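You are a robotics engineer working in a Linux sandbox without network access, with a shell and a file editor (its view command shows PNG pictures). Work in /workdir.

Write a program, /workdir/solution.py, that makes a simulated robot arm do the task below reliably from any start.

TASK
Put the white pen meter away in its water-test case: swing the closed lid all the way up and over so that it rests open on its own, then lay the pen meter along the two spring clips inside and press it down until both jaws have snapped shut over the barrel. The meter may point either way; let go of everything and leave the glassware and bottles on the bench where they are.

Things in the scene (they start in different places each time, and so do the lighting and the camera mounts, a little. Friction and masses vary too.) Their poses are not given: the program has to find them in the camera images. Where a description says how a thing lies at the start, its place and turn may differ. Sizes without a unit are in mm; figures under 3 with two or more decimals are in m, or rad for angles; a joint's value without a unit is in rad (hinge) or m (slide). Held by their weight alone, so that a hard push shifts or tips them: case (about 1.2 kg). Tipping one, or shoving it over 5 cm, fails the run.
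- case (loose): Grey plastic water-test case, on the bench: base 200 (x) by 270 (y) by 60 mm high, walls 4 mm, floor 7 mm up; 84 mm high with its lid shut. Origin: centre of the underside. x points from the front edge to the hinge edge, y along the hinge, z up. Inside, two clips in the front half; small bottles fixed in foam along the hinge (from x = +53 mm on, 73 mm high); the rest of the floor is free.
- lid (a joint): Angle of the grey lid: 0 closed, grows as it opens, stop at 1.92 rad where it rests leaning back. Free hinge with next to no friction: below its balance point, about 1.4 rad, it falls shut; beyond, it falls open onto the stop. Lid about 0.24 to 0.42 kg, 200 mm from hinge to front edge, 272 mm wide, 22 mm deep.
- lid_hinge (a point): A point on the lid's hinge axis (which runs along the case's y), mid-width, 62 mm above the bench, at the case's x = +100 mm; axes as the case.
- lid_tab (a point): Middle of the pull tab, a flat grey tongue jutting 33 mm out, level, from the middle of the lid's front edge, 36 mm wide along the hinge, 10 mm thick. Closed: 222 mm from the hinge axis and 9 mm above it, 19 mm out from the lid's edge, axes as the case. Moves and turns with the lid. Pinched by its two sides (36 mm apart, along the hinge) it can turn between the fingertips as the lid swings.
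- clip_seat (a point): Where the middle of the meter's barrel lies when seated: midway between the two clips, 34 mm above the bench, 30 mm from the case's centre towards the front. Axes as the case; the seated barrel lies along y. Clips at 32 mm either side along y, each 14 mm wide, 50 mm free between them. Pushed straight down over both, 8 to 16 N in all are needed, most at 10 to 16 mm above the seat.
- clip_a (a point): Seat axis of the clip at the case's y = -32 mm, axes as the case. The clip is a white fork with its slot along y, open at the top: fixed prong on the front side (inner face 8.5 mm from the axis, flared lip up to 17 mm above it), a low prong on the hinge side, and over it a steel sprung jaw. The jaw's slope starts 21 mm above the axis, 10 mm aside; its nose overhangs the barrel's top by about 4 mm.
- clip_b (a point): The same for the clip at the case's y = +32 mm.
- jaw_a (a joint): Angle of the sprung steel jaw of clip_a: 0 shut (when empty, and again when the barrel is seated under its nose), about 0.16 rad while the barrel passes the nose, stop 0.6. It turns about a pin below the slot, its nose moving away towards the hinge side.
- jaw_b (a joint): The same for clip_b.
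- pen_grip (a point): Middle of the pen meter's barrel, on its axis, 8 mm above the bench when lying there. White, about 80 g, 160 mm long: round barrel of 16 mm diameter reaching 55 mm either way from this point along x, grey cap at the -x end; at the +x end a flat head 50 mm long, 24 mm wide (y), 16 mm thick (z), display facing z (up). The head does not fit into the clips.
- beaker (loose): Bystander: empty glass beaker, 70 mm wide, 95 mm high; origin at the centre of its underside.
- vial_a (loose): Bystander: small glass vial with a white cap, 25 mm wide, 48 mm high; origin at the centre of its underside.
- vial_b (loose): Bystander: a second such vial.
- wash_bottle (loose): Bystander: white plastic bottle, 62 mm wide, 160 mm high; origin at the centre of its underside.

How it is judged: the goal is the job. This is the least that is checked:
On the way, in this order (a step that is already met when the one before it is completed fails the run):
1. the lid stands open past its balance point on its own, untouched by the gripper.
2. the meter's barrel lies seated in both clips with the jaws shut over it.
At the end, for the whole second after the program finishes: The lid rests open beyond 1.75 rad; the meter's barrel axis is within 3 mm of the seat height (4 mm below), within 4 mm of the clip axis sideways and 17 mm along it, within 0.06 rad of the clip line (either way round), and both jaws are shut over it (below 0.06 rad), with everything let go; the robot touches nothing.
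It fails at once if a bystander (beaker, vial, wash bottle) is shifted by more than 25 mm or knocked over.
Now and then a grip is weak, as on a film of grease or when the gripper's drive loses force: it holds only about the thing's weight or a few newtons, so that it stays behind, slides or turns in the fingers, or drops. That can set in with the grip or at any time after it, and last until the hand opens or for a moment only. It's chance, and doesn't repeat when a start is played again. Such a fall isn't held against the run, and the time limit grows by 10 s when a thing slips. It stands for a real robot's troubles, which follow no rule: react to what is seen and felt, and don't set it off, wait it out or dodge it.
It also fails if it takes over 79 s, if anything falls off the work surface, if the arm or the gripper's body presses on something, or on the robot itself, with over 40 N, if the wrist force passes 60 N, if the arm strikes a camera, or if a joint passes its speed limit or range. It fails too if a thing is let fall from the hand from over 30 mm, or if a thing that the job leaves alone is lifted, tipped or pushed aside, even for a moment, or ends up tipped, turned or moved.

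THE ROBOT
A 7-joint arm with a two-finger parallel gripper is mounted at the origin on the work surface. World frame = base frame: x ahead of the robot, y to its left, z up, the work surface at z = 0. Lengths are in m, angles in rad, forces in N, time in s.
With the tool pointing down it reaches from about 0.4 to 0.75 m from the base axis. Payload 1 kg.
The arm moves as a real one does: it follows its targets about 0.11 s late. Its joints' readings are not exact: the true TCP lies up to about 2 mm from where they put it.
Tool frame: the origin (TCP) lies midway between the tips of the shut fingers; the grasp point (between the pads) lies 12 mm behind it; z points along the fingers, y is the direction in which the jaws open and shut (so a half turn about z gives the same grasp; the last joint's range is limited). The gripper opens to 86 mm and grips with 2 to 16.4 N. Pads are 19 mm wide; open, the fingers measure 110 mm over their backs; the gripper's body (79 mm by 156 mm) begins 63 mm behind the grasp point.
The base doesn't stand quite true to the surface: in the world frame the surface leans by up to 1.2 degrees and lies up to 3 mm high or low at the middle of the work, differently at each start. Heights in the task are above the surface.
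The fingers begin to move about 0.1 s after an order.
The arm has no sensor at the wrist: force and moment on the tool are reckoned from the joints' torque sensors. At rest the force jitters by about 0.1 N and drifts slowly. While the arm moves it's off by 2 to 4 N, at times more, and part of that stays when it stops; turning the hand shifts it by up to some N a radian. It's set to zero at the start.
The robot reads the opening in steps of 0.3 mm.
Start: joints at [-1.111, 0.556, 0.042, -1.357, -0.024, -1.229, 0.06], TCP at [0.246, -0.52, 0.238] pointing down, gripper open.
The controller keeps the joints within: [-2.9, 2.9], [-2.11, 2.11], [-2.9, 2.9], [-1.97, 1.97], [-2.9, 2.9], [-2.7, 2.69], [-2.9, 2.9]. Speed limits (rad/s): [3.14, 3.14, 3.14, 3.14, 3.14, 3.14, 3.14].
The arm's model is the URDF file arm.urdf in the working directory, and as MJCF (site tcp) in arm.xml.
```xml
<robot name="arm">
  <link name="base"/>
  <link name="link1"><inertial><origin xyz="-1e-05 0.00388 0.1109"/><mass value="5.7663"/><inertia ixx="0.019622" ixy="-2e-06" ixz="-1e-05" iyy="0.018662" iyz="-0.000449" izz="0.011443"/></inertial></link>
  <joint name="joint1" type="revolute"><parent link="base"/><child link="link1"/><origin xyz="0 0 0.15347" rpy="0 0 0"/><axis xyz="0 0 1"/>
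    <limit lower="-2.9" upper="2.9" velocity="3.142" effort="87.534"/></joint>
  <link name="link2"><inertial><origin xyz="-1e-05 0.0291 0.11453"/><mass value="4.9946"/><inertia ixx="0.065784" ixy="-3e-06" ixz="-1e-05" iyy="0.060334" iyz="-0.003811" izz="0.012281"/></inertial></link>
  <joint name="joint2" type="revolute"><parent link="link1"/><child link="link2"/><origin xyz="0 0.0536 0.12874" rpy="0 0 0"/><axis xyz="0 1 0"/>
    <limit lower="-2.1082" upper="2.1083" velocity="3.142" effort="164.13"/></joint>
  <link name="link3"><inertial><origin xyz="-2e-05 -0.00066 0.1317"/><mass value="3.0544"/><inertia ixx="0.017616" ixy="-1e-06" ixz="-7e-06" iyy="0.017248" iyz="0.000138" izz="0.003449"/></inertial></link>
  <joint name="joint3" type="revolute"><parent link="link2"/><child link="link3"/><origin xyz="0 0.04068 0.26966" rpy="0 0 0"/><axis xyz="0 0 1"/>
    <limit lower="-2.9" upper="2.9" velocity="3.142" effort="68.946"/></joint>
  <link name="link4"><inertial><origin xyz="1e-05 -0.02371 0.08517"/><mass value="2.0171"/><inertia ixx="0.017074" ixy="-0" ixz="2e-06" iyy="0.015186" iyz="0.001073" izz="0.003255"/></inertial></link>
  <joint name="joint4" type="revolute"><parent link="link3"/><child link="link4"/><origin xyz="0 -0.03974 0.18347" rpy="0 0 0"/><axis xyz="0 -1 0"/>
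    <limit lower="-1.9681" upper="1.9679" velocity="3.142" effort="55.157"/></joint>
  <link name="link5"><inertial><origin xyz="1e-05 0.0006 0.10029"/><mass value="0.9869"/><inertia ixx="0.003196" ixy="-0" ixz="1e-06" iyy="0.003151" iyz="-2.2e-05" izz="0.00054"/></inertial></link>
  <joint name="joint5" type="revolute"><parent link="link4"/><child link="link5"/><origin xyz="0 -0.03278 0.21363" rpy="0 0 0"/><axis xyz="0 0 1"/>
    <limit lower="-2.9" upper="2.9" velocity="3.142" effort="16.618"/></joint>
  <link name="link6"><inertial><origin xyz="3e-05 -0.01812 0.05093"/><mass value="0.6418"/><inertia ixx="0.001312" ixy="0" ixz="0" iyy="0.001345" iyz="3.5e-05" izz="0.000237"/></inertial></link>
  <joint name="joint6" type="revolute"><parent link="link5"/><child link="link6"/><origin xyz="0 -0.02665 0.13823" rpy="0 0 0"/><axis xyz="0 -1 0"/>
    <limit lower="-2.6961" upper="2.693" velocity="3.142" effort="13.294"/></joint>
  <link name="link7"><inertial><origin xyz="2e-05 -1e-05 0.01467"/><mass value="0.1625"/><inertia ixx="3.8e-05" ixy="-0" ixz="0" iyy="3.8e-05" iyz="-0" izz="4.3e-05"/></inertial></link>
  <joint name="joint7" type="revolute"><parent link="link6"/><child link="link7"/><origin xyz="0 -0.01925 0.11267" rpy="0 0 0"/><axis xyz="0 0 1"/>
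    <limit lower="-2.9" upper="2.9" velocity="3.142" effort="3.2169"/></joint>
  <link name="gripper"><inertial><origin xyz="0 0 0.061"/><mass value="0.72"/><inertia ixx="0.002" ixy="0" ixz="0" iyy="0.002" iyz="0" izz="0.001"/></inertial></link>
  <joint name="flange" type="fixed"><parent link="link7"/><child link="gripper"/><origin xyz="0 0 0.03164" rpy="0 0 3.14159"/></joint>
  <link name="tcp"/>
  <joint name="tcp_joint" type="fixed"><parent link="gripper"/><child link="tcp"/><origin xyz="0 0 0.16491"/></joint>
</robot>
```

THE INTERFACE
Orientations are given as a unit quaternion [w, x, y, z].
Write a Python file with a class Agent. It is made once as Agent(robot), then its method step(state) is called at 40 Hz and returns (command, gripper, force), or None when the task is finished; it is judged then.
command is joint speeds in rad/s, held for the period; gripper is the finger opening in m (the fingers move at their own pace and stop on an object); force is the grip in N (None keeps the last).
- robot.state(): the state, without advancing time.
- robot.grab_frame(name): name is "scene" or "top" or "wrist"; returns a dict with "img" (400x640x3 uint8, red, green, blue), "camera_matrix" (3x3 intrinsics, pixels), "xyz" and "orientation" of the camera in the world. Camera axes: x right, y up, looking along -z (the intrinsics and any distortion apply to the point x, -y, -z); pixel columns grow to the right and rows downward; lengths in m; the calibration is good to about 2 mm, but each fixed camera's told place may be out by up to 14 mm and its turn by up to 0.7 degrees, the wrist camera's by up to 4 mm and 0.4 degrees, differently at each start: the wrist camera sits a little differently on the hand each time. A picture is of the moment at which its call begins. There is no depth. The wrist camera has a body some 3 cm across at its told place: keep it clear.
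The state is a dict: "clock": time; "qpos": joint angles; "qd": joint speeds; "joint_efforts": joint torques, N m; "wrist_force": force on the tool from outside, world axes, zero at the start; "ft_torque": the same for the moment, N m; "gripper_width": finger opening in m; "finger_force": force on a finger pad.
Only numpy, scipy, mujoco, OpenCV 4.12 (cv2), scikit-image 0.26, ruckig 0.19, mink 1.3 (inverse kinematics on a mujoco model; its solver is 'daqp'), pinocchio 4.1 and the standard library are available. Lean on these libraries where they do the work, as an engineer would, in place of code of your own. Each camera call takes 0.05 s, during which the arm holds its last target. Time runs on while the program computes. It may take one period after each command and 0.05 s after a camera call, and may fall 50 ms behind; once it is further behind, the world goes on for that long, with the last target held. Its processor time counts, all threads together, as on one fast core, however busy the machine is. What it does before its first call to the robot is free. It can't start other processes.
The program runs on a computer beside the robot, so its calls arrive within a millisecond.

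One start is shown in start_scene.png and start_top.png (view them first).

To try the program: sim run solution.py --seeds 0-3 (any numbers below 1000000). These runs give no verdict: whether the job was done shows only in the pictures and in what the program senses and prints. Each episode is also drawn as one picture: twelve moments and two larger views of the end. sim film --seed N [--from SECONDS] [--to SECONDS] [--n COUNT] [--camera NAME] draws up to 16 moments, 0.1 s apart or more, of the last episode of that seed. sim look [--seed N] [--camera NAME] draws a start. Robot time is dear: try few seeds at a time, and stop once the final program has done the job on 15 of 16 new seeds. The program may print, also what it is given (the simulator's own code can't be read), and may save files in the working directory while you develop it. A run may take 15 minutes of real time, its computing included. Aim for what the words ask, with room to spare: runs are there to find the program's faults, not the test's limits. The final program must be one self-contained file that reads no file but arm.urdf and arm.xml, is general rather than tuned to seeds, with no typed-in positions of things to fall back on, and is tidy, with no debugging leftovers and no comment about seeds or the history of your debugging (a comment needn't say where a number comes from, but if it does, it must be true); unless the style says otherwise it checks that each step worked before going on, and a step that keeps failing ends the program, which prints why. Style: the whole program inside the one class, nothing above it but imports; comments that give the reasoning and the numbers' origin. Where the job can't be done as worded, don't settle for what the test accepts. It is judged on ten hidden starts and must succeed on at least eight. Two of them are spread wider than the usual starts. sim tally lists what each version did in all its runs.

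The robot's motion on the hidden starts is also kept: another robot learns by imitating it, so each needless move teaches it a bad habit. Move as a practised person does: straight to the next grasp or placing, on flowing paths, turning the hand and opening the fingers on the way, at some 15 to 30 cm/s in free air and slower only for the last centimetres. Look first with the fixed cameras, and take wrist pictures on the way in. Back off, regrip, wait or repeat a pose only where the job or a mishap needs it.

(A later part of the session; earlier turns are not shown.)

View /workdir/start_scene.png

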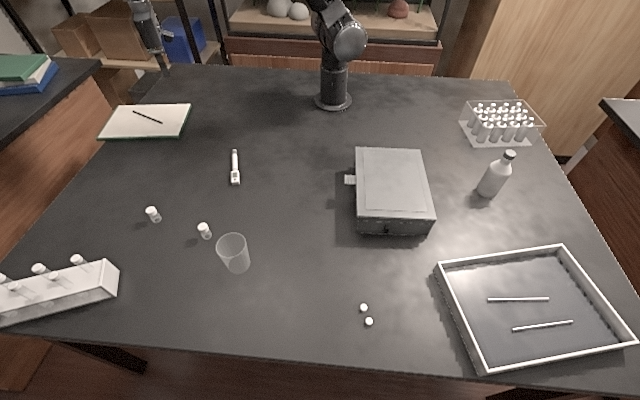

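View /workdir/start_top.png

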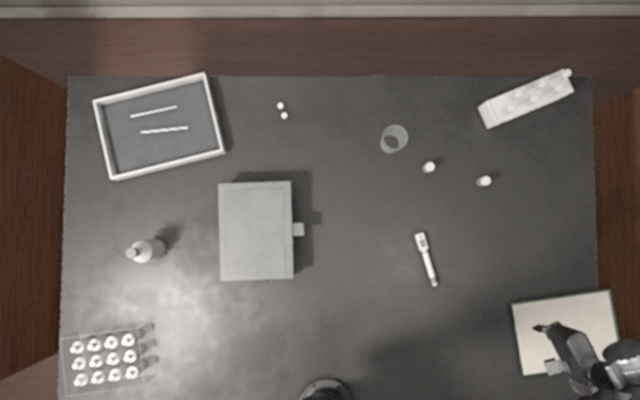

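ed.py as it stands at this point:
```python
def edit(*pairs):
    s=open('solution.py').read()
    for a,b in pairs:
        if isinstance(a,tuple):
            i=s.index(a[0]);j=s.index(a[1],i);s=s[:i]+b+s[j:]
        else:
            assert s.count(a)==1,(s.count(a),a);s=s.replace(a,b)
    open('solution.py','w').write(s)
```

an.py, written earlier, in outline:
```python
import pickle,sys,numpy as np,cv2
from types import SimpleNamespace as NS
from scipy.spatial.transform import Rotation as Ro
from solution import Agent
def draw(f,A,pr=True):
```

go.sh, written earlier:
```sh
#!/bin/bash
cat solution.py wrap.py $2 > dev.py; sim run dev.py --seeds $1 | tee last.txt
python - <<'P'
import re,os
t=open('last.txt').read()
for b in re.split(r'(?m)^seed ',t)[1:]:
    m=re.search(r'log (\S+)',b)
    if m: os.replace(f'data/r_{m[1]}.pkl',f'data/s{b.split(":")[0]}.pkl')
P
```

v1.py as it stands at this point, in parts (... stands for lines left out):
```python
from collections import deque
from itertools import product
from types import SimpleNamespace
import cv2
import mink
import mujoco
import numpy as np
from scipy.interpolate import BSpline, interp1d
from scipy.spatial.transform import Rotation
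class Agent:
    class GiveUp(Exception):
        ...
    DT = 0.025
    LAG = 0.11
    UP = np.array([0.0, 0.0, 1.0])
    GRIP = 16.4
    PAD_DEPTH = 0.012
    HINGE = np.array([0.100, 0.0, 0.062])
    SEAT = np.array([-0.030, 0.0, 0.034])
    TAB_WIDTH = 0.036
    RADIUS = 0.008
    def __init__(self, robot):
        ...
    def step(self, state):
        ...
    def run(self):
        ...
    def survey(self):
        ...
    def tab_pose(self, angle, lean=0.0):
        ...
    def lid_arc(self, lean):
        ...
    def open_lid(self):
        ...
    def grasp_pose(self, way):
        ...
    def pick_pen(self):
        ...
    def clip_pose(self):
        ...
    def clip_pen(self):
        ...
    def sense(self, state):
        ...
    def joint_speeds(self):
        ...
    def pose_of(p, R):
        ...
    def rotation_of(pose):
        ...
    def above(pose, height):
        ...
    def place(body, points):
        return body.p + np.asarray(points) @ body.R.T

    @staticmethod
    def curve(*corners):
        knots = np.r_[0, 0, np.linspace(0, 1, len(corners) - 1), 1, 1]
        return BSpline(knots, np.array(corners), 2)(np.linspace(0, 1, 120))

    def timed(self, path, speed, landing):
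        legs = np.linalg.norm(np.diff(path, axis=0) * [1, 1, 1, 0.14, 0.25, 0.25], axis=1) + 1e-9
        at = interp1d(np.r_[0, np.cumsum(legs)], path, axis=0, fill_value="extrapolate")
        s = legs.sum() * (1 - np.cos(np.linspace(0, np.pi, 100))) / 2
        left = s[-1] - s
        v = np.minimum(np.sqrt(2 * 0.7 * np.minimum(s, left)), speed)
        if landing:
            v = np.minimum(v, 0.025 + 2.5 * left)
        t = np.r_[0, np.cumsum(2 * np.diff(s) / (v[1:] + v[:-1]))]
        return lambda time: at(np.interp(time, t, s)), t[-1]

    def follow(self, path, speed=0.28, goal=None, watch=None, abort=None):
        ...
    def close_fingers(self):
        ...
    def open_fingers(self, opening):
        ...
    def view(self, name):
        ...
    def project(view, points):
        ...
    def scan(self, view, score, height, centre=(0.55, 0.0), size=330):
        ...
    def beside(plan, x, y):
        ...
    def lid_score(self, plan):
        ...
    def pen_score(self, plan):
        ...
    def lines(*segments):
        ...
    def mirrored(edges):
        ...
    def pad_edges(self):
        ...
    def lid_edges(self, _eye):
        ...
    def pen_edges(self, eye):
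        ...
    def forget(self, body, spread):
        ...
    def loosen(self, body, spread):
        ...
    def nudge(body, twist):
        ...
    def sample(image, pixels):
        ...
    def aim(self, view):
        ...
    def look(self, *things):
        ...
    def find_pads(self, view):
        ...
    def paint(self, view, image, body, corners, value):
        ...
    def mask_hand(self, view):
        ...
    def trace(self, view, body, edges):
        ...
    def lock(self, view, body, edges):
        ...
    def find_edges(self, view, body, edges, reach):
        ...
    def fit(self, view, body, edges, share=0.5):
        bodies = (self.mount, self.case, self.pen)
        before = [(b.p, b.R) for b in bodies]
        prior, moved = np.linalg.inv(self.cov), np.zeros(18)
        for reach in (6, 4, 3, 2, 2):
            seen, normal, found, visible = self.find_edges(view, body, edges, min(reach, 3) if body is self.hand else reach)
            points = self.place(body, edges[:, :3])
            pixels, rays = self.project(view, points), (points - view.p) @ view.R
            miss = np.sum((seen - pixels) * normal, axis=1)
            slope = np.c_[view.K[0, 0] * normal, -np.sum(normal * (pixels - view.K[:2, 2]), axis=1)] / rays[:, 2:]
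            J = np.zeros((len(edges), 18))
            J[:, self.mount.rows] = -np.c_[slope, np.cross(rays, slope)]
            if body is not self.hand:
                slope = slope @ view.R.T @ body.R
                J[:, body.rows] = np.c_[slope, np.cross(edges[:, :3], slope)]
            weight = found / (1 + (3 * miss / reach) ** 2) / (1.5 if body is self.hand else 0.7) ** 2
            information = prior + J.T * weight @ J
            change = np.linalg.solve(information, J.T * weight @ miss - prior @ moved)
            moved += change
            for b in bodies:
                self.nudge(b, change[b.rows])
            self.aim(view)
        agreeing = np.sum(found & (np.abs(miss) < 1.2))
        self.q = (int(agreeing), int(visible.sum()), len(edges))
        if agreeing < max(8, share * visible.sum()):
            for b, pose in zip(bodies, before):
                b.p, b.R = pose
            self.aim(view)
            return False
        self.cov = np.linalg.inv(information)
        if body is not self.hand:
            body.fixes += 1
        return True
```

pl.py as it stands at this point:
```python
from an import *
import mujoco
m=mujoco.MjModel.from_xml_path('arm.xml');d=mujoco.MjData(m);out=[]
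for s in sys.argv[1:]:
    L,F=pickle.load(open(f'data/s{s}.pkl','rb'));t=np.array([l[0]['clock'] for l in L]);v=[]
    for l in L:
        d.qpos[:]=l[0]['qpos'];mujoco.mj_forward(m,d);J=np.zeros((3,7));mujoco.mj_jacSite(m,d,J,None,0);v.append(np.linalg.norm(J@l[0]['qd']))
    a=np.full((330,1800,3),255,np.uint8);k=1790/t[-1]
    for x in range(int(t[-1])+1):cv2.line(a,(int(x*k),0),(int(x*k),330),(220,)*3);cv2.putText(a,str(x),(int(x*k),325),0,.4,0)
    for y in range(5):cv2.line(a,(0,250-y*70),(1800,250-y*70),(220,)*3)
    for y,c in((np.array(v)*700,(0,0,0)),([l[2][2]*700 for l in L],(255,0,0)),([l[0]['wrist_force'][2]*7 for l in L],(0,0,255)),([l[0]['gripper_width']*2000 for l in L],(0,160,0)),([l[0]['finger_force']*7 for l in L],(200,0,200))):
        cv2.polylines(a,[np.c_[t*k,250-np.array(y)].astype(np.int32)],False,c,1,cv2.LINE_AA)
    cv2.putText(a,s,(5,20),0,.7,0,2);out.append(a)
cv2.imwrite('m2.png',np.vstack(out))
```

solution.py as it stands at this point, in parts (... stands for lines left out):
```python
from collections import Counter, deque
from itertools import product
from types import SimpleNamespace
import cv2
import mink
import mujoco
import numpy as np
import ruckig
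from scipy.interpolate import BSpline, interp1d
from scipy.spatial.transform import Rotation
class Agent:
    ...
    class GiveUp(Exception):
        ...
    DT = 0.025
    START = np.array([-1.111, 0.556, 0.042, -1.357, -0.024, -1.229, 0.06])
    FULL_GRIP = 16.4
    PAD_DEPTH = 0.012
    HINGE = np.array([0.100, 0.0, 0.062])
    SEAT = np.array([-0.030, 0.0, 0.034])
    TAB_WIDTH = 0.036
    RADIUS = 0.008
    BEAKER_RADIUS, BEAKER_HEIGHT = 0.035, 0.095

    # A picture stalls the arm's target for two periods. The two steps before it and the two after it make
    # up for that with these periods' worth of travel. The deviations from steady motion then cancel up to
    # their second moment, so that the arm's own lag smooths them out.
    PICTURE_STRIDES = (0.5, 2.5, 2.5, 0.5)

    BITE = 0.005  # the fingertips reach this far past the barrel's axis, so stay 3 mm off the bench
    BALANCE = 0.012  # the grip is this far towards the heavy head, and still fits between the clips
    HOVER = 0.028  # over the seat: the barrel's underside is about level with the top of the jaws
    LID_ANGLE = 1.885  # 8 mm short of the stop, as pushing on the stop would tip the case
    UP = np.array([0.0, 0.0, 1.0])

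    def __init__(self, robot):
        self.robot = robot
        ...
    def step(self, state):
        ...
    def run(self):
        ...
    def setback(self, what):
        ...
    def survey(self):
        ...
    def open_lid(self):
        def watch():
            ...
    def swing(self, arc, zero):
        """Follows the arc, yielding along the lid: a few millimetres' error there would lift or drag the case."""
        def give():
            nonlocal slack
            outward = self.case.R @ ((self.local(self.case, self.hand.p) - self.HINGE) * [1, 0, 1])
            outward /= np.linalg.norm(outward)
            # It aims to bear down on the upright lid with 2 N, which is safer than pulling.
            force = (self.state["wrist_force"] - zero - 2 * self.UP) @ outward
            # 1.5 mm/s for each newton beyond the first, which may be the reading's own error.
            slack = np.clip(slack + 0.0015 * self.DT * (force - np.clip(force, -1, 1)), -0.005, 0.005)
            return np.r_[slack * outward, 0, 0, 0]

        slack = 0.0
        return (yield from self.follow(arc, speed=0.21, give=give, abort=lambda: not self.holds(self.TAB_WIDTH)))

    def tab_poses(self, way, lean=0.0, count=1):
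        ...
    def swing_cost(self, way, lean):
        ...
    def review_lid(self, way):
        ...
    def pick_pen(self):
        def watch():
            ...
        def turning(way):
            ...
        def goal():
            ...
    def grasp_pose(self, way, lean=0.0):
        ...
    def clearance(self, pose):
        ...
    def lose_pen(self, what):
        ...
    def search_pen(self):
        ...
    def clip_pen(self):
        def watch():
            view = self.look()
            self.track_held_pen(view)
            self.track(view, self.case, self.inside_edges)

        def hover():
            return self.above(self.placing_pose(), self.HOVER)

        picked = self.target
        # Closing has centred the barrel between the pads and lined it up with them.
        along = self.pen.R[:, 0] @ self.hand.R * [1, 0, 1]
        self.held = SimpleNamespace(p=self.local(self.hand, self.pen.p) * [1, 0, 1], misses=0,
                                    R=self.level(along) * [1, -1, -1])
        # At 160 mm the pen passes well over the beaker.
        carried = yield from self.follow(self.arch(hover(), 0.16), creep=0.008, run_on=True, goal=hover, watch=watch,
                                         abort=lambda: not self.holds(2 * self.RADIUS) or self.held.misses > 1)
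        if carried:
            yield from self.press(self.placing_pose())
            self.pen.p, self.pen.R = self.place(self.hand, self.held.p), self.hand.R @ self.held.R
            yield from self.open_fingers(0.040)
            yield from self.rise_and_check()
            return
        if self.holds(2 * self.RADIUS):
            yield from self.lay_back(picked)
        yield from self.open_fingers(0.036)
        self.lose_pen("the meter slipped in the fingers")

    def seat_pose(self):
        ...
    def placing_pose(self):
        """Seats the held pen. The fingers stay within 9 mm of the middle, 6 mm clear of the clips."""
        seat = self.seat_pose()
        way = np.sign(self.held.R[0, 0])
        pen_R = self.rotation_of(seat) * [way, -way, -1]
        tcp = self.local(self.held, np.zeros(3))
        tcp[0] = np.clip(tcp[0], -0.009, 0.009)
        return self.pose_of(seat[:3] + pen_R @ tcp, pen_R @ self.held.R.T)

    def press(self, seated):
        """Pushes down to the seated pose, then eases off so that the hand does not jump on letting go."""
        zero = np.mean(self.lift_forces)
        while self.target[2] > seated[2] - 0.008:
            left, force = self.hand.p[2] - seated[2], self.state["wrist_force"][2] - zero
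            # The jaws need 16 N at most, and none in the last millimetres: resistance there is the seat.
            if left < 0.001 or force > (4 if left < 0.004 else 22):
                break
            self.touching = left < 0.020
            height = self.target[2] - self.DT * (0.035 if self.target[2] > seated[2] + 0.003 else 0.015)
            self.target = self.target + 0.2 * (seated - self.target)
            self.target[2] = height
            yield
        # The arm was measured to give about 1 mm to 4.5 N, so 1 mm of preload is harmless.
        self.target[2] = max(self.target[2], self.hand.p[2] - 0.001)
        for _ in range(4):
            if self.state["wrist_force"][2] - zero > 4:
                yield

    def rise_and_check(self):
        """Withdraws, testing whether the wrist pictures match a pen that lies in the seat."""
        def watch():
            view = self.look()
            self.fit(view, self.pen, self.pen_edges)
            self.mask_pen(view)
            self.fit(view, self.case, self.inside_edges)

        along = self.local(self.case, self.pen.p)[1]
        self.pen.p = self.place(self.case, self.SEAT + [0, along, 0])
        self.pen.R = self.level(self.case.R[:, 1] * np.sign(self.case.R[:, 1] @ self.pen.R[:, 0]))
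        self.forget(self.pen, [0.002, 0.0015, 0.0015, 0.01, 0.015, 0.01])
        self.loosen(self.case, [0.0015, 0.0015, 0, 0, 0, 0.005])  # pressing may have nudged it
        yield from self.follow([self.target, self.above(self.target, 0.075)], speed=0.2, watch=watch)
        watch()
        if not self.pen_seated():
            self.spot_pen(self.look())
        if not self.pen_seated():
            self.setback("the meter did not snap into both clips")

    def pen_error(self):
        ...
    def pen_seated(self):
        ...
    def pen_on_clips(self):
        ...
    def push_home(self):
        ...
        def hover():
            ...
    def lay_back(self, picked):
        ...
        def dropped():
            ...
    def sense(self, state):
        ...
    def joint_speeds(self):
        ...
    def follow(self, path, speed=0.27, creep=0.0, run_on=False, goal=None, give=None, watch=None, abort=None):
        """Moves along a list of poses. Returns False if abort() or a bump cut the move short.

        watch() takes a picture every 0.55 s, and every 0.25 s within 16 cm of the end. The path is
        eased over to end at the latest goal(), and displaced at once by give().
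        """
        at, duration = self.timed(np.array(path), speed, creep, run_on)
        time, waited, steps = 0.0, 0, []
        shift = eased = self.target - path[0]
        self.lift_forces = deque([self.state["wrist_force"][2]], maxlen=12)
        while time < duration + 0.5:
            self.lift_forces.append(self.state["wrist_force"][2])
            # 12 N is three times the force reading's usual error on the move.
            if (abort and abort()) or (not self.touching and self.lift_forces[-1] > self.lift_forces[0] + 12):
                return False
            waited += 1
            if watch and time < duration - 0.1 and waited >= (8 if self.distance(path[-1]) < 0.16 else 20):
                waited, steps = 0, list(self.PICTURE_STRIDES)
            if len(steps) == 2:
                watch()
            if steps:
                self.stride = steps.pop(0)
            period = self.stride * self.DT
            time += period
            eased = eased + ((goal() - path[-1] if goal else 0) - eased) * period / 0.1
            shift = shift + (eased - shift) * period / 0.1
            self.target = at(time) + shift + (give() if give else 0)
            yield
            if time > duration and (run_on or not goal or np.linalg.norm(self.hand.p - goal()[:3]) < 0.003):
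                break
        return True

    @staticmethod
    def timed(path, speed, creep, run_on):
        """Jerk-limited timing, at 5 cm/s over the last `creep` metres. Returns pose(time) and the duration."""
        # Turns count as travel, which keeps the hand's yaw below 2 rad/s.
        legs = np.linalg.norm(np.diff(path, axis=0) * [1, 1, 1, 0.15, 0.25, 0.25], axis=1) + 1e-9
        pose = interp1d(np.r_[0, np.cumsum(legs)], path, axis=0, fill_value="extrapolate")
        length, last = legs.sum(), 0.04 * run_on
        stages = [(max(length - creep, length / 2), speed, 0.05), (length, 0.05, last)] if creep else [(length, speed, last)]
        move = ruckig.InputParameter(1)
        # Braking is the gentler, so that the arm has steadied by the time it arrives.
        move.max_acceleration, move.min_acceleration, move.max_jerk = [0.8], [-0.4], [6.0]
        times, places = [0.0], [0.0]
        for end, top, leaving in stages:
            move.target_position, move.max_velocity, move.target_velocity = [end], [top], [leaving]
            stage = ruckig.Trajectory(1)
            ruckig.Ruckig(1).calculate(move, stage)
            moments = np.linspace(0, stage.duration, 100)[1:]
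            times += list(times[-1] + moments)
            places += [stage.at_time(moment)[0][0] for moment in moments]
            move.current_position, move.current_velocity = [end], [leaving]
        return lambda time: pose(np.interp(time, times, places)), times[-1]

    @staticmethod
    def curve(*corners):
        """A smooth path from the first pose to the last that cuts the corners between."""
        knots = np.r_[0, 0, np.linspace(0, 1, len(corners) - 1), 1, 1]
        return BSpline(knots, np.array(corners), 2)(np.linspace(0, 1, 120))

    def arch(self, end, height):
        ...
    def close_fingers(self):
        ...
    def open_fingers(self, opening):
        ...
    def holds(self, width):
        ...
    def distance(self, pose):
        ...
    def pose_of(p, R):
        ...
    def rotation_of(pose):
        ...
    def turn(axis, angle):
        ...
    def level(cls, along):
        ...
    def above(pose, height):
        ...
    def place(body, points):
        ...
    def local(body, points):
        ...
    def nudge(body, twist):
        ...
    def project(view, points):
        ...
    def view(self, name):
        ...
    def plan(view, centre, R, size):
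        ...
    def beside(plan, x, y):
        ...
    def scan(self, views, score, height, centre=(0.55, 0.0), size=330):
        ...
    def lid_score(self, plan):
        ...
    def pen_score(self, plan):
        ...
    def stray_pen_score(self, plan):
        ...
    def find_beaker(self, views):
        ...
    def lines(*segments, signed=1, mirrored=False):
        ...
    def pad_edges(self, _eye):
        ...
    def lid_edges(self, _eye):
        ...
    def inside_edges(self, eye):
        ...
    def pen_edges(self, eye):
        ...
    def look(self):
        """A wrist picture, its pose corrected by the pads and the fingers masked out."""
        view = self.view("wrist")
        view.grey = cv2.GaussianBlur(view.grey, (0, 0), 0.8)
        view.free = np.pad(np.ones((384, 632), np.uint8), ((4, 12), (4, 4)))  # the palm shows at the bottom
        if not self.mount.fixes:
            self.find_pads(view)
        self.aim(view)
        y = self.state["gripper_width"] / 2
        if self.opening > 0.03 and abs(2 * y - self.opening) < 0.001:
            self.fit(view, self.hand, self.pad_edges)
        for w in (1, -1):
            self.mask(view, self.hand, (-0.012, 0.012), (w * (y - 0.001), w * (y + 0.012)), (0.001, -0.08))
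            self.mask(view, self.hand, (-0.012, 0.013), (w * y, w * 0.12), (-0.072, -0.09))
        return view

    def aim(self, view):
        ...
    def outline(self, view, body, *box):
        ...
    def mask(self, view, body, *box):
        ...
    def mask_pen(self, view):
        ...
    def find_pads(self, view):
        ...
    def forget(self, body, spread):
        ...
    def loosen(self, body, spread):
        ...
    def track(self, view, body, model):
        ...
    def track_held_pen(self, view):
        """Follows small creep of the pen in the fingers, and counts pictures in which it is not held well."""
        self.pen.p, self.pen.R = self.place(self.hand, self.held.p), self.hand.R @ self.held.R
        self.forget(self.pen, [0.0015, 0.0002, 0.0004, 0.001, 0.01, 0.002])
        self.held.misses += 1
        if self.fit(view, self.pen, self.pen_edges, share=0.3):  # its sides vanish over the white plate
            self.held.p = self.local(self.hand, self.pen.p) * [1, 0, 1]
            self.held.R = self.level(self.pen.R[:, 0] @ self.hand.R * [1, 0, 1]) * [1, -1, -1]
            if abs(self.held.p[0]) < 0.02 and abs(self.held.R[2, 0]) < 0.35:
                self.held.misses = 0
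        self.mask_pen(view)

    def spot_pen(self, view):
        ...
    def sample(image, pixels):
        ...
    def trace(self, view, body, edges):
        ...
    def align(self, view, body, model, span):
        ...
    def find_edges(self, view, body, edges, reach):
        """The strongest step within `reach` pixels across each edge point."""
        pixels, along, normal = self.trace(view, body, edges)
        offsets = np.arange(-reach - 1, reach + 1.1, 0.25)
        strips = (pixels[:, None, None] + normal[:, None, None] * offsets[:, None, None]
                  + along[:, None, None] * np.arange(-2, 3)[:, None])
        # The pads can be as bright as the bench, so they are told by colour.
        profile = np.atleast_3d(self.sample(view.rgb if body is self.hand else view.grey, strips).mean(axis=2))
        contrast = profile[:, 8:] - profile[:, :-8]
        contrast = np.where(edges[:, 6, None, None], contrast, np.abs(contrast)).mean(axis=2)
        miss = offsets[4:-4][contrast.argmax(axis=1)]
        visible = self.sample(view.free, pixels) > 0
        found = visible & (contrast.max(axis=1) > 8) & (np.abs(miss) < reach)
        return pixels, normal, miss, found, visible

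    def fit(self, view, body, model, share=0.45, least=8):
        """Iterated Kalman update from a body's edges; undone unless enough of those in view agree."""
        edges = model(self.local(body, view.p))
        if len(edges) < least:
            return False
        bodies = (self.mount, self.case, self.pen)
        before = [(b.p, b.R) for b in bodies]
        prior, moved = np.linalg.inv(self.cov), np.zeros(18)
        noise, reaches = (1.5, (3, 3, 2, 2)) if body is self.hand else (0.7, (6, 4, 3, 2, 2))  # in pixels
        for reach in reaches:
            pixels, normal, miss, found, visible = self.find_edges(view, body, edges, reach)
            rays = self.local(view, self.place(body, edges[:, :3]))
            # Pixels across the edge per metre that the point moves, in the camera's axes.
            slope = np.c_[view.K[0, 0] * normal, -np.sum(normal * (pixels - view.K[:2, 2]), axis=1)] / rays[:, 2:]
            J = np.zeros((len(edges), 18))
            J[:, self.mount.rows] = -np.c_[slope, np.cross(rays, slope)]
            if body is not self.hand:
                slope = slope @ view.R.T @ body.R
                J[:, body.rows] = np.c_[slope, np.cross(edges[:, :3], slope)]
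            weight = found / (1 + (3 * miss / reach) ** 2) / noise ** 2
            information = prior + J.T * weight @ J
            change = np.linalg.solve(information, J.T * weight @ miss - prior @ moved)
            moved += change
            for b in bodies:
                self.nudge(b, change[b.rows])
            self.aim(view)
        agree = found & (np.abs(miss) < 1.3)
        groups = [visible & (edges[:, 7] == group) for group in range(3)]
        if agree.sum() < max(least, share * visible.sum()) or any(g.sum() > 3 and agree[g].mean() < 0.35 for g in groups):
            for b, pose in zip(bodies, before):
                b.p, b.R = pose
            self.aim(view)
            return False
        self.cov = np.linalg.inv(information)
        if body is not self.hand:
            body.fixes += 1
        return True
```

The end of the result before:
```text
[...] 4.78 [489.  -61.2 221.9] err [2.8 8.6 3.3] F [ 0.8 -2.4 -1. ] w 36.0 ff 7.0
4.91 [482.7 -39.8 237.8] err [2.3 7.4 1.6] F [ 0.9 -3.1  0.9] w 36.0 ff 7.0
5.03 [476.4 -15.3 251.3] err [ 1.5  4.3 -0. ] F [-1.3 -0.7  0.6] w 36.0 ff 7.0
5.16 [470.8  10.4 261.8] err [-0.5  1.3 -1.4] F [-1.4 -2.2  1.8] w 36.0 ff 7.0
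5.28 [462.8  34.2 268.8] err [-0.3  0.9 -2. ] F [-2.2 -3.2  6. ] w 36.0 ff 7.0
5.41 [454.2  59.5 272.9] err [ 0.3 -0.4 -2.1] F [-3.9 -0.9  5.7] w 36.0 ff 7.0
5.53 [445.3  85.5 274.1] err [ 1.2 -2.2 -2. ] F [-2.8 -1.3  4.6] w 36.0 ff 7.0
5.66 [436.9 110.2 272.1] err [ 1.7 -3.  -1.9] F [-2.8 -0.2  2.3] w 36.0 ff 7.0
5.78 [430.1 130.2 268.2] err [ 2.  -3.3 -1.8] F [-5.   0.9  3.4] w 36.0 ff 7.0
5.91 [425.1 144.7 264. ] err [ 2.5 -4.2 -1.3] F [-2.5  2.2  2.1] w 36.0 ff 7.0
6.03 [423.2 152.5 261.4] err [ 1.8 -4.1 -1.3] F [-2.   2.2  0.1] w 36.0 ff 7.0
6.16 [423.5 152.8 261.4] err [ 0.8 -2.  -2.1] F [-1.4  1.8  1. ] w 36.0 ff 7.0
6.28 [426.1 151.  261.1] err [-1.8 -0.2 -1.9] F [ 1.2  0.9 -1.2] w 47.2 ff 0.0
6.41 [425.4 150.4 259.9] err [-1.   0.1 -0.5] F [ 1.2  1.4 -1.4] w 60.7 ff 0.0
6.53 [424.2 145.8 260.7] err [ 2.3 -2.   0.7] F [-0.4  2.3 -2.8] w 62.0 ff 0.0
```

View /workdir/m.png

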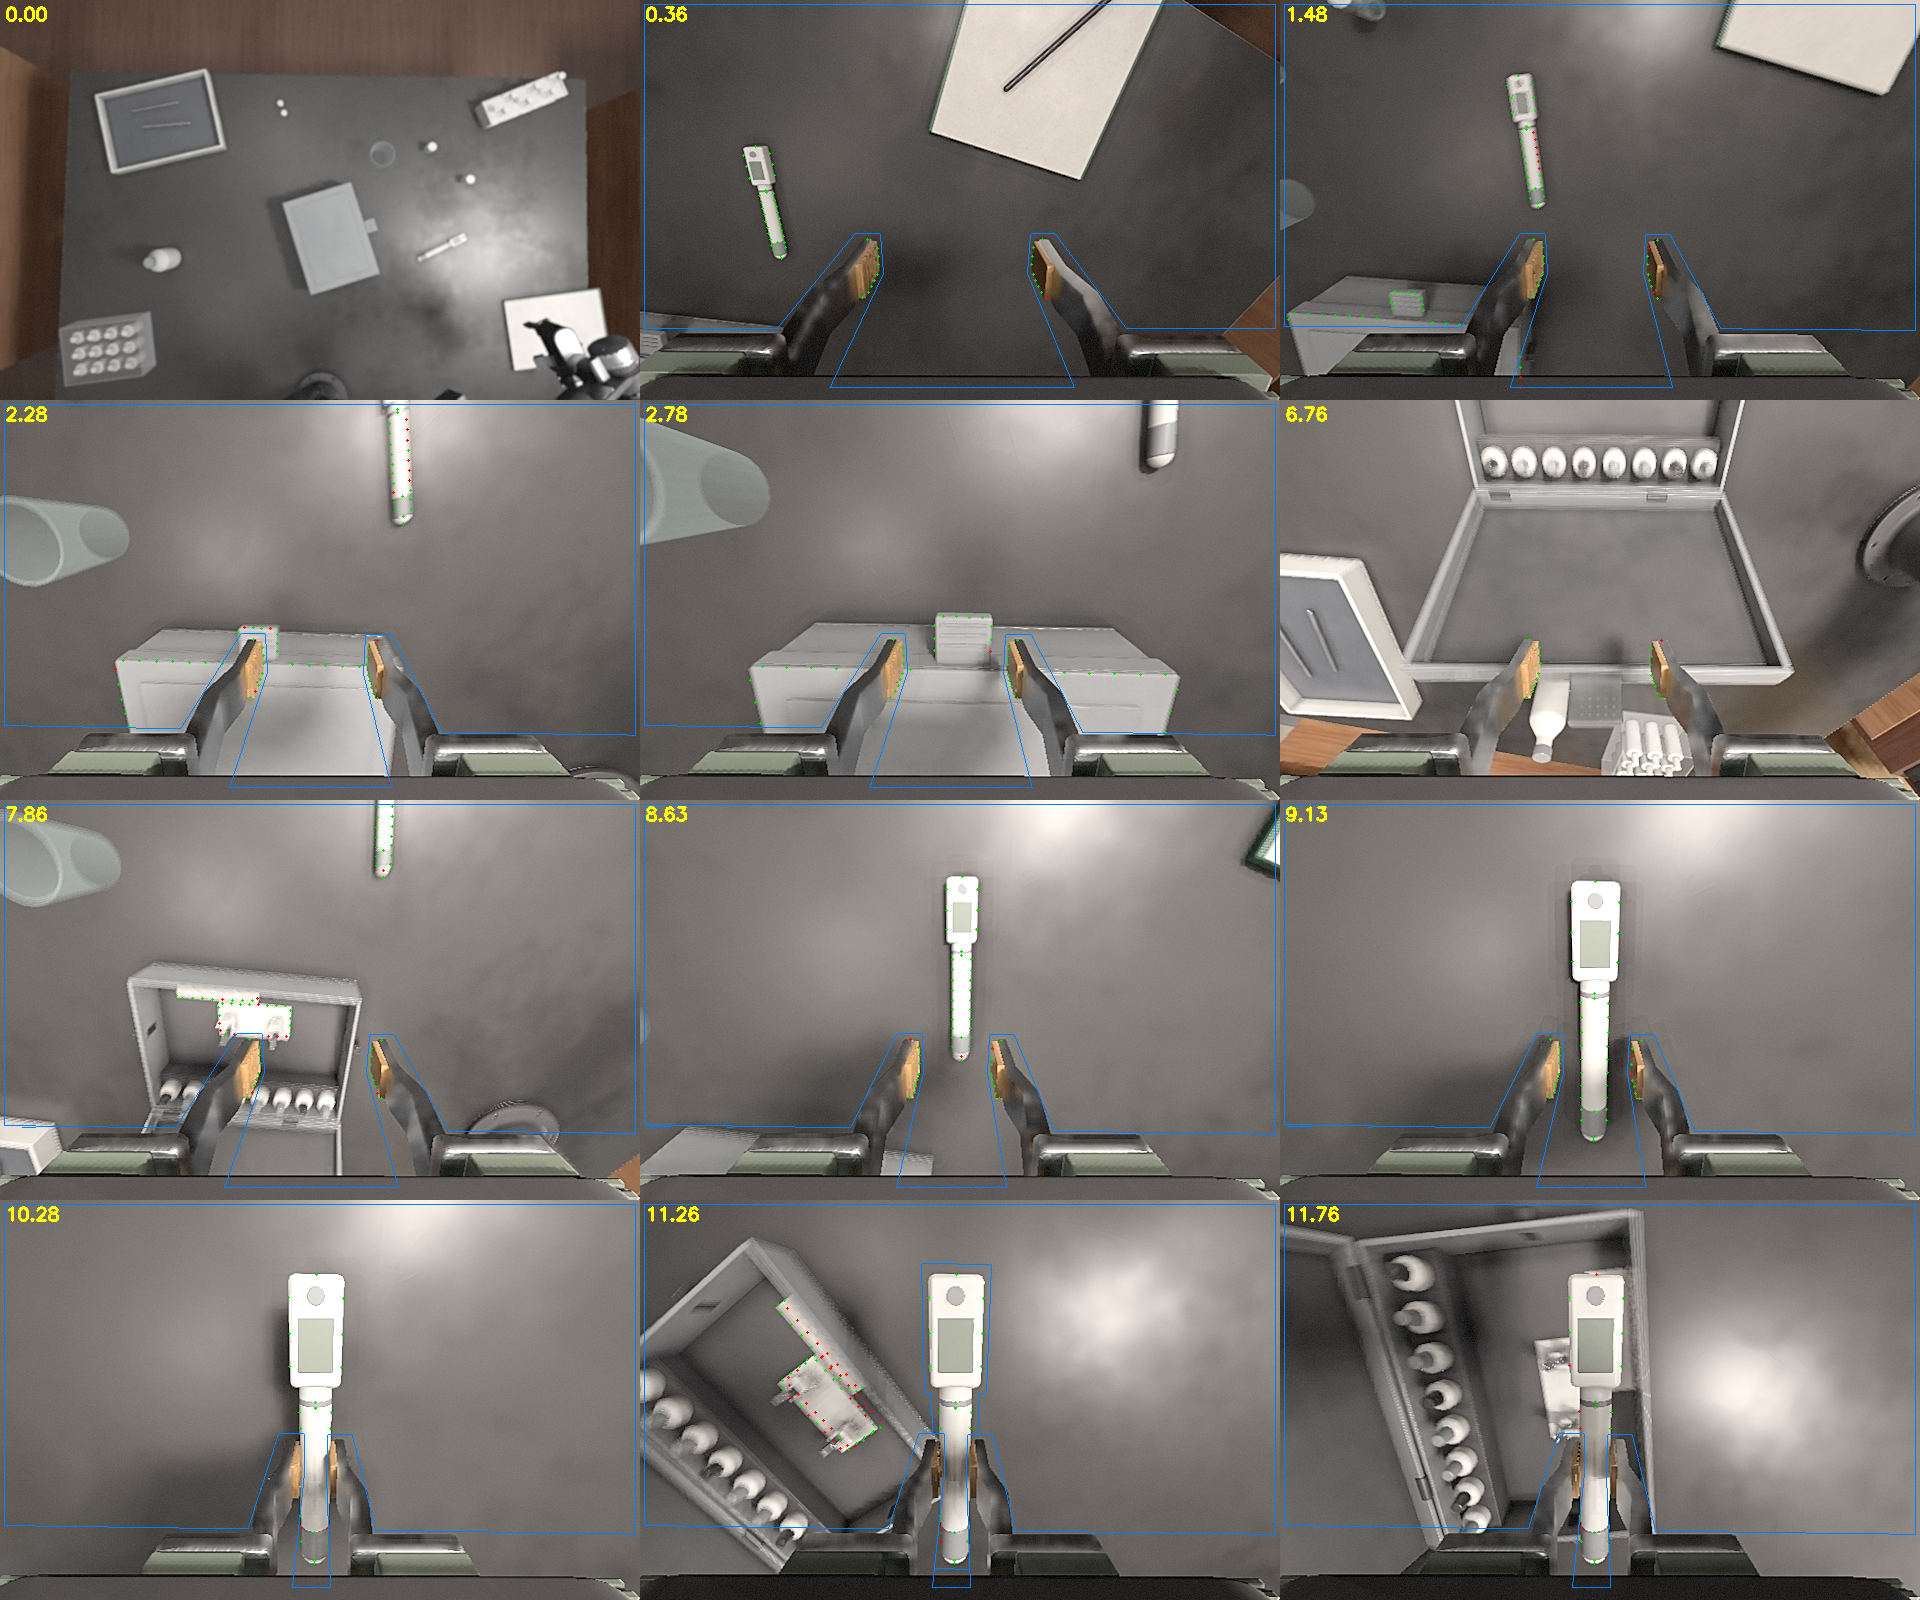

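```bash
cd /workdir; python - <<'E'
from ed import edit
edit(
("    BALANCE = 0.012  # the grip is this far towards the heavy head, and still fits between the clips","    BALANCE = 0.004  # the grip is this far towards the heavy head, which then overhangs its clip less"),
('''        """Seats the held pen. The fingers stay within 9 mm of the middle, 6 mm clear of the clips."""''','''        """Seats the held pen, the fingers midway between the clips so that both get the same push."""'''),
("        tcp[0] = np.clip(tcp[0], -0.009, 0.009)\n","        tcp[0] -= np.clip(tcp[0], -0.007, 0.007)  # any farther off, the barrel's round end would reach a clip\n"),
("abs(self.held.p[0]) < 0.02","abs(self.held.p[0]) < 0.016"),
(('        """Pushes down to the seated',"    def rise_and_check"),'''        """Pushes the barrel firmly onto its seat, then eases off so that the hand does not jump on letting go."""
        zero = np.mean(self.lift_forces)
        while self.target[2] > seated[2] - 0.007:
            left, force = self.hand.p[2] - seated[2], self.state["wrist_force"][2] - zero
            # The jaws need 16 N at most, but far less in the last millimetres: 12 N there is the seat.
            if force > (12 if left < 0.003 else 22):
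                break
            height = self.target[2] - self.DT * (0.04 if self.target[2] > seated[2] else 0.02)
            self.target = self.target + 0.2 * (seated - self.target)
            self.target[2], self.touching = height, True
            yield
        for _ in range(4):  # the arm is this many periods behind
            yield
        while self.target[2] < self.hand.p[2] + (0.003 if self.state["wrist_force"][2] - zero > 6 else 0):
            self.target = self.above(self.target, 0.05 * self.DT)
            yield

'''),
("self.arch(hover(), 0.16), creep=0.008","self.arch(hover(), 0.16), creep=0.010"),
("        view.free = np.pad(np.ones((384, 632), np.uint8), ((4, 12), (4, 4)))  # the palm shows at the bottom\n",
'''        view.free = np.pad(np.ones_like(view.grey[8:, 8:], np.uint8), 4)
        twist = self.measured.get_frame_jacobian("tcp", "site") @ self.state["qd"]
        view.velocity, view.spin = twist.reshape(2, 3) @ self.hand.R.T
'''),
("(-0.072, -0.09))\n","(-0.072, -0.09))\n        self.mask(view, self.hand, (0, 0.038), (-0.078, 0.078), (-0.11,))\n"),
("its pose corrected by the pads and the fingers masked out.","its pose corrected by the pads, with the fingers, their slides and the palm masked out."),
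("self.fit(view, self.hand, self.pad_edges)","self.fit(view, self.hand, self.pad_edges, carried=True)"),
("self.pen_edges, share=0.3):  # its sides vanish over the white plate","self.pen_edges, share=0.3, carried=True):  # its sides vanish over white"),
("share=0.45, least=8):","share=0.45, least=8, carried=False):"),
(("        noise, reaches =","            pixels, normal, miss"),'''        noise = 1.5 if body is self.hand else 0.7  # in pixels
        for reach in (3, 3, 2, 2) if carried else (6, 4, 3, 3, 3):
'''),
("            rays = self.local(view, self.place(body, edges[:, :3]))\n","            points = self.place(body, edges[:, :3])\n            rays = self.local(view, points)\n"),
("            J = np.zeros((len(edges), 18))\n",'''            # In dim light a moving edge is smeared, by about 0.04 s of travel, so slow pictures count most.
            passing = (view.velocity + np.cross(view.spin, points - self.hand.p)) @ view.R
            smear = 0 if carried else 0.04 * np.abs(np.sum(slope * passing, axis=1))
            J = np.zeros((len(edges), 18))
'''),
("(1 + (3 * miss / reach) ** 2) / noise ** 2","(1 + (miss / (reach / 4 + smear / 4)) ** 2) / (noise ** 2 + smear ** 2)"),
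("np.abs(miss) < 1.3)","np.abs(miss) < 1.3 + smear / 6)"),
("self.follow(arc, speed=0.21, give","self.follow(arc, speed=0.20, give"),
("self.timed(np.array(path), speed, creep, run_on)","self.timed(np.array(path), speed, creep, run_on)"),
("    @staticmethod\n    def timed(path,","    def timed(self, path,"),
("        move.max_acceleration, move.min_acceleration, move.max_jerk = [0.8], [-0.4], [6.0]\n","        move.max_acceleration, move.min_acceleration, move.max_jerk = [0.4 if self.touching else 0.8], [-0.4], [6.0]\n"),
)
E
cat > sm.py <<'E'
from an import *
for s in sys.argv[1:]:
    L,F=pickle.load(open(f'data/s{s}.pkl','rb'))
    sw=[l for l in L if l[4][1]==0 and .03<l[0]['gripper_width']<.04];t0=sw[0][0]['clock']
    c0=[f for f in F if f['st']['clock']>t0][0]['pre'][1];c1=F[-1]['pre'][1]
    fz=np.array([l[0]['wrist_force'][2] for l in sw])-sw[0][0]['wrist_force'][2]
    h=[l for l in L if l[4][1]==0 and .012<l[0]['gripper_width']<.02];th=h[-1][0]['clock'];c2=[f for f in F if f['st']['clock']>th][0]['pre'][1]
    free=max(l[0]['finger_force'] for a,l in zip(L,L[8:]) if a[4][1]>0 and l[4][1]>0)
    no=[(round(f['st']['clock'],1),x[0]) for f in F for x in f['fits'] if not x[1]]
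    print(s,'case moved',(c2[0]-c0[0])@c0[1]*1e3,'by press',(c1[0]-c2[0])@c0[1]*1e3,'swing Fz %.1f..%.1f'%(fz.min(),fz.max()),'press %.1f'%max(l[0]['wrist_force'][2] for l in h),'open-finger touch %.1f'%free,'unfit',no)
E
python sm.py 36 75 60 38; ./go.sh 60,38,75,100-102 | grep -v drawn; python pl.py 60 38 75 100;python sm.py 60 38 75 100 101 102
```

View /workdir/m2.png

```text
36 case moved [ 2.1 -0.8 -0. ] by press [-0.  -0.2 -0.2] swing Fz -5.6..4.2 press 9.5 open-finger touch 0.0 unfit []
75 case moved [ 3.6 -1.1 -0.5] by press [-0. -0. -0.] swing Fz -4.6..6.6 press 12.2 open-finger touch 0.0 unfit [(14.8, 'pen'), (15.0, 'pen'), (15.3, 'pen'), (15.4, 'pen')]
60 case moved [ 5.7 -0.8  1.2] by press [-0.  -0.   0.1] swing Fz -5.4..5.8 press 11.1 open-finger touch 0.0 unfit [(7.3, 'case'), (8.4, 'pen'), (8.4, 'pen'), (11.3, 'case'), (12.3, 'pen'), (13.7, 'pen'), (14.0, 'pen'), (14.2, 'pen'), (14.4, 'pen'), (16.8, 'pen'), (17.1, 'pen'), (17.3, 'pen'), (17.5, 'pen')]
38 case moved [ 0.9 -3.6 -0.2] by press [-0. -0. -0.] swing Fz -5.9..4.7 press 9.1 open-finger touch 0.0 unfit [(16.5, 'pen'), (16.7, 'pen'), (17.0, 'pen'), (17.1, 'pen')]
seed 60: ran (16.06 s, 0.33 s of it while the program computed)
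  peaks (forces smoothed over 0.04 s; joint_speed as a share of its limit): {'wrist_N': 13.11, 'joint_speed': 0.23}
  printed:
    Done: the lid is open and the meter is seated in both clips.
    pen-seat [ 0.4  5.5 -0.3] [0.    1.    0.013] fixes 4 beaker None
    log 4a4f51a3
seed 38: ran (18.59 s, 0.24 s of it while the program computed)
  peaks (forces smoothed over 0.04 s; joint_speed as a share of its limit): {'wrist_N': 9.43, 'joint_speed': 0.34}
  printed:
    Done: the lid is open and the meter is seated in both clips.
    pen-seat [ 0.6  4.  -0.8] [0.002 1.    0.011] fixes 4 beaker None
    log 8cee5b94
seed 75: ran (17.22 s, 0.32 s of it while the program computed)
  peaks (forces smoothed over 0.04 s; joint_speed as a share of its limit): {'wrist_N': 17.64, 'joint_speed': 0.45}
  printed:
    Done: the lid is open and the meter is seated in both clips.
    pen-seat [-0.3  3.4  0.3] [0.004 1.    0.01 ] fixes 4 beaker [ 0.7167366 -0.2256111  0.095    ]
    log 00475d9b
seed 100: ran (16.23 s, 0.26 s of it while the program computed)
  peaks (forces smoothed over 0.04 s; joint_speed as a share of its limit): {'wrist_N': 17.38, 'joint_speed': 0.39}
  printed:
    Done: the lid is open and the meter is seated in both clips.
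    pen-seat [ 0.4  3.5 -0.7] [0.003 1.    0.02 ] fixes 4 beaker None
    log 77a83938
seed 101: ran (16.93 s, 0.26 s of it while the program computed)
  peaks (forces smoothed over 0.04 s; joint_speed as a share of its limit): {'wrist_N': 17.79, 'joint_speed': 0.32}
  printed:
    Done: the lid is open and the meter is seated in both clips.
    pen-seat [-0.2 -5.2  0.1] [0.001 1.    0.003] fixes 4 beaker None
    log 1297c316
seed 102: ran (15.86 s, 0.26 s of it while the program computed)
  peaks (forces smoothed over 0.04 s; joint_speed as a share of its limit): {'wrist_N': 14.86, 'joint_speed': 0.48}
  printed:
    Done: the lid is open and the meter is seated in both clips.
    pen-seat [-0.4 -4.7  0.6] [0.007 1.    0.002] fixes 4 beaker [ 0.75917199 -0.19009609  0.095     ]
    log c7aa728b
6 run
60 case moved [ 5.3 -2.7  0.2] by press [-0.1 -0.2  0.6] swing Fz -6.1..6.2 press 14.2 open-finger touch 0.0 unfit [(2.1, 'pen'), (8.1, 'pen'), (8.1, 'pen'), (8.6, 'pen'), (8.6, 'pen'), (11.5, 'case')]
38 case moved [-2.8 -3.4  0.4] by press [ 0.2 -0.6 -0.3] swing Fz -6.3..4.3 press 14.3 open-finger touch 0.0 unfit []
75 case moved [ 3.6 -1.8  0.1] by press [-0.  -0.2 -0.2] swing Fz -3.7..6.1 press 18.2 open-finger touch 0.0 unfit [(13.2, 'pen')]
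100 case moved [-3.4 -0.1  0.8] by press [-0.5 -0.  -0. ] swing Fz -6.9..5.5 press 17.7 open-finger touch 0.0 unfit [(0.4, 'pen'), (8.7, 'pen'), (11.3, 'case')]
101 case moved [ 0.2 -3.2  0.2] by press [ 0.1 -0.2 -0.1] swing Fz -4.8..5.6 press 16.7 open-finger touch 0.0 unfit []
102 case moved [0.7 2.5 1.1] by press [ 0.  -0.  -0.1] swing Fz -5.0..5.4 press 15.4 open-finger touch 0.1 unfit []
```

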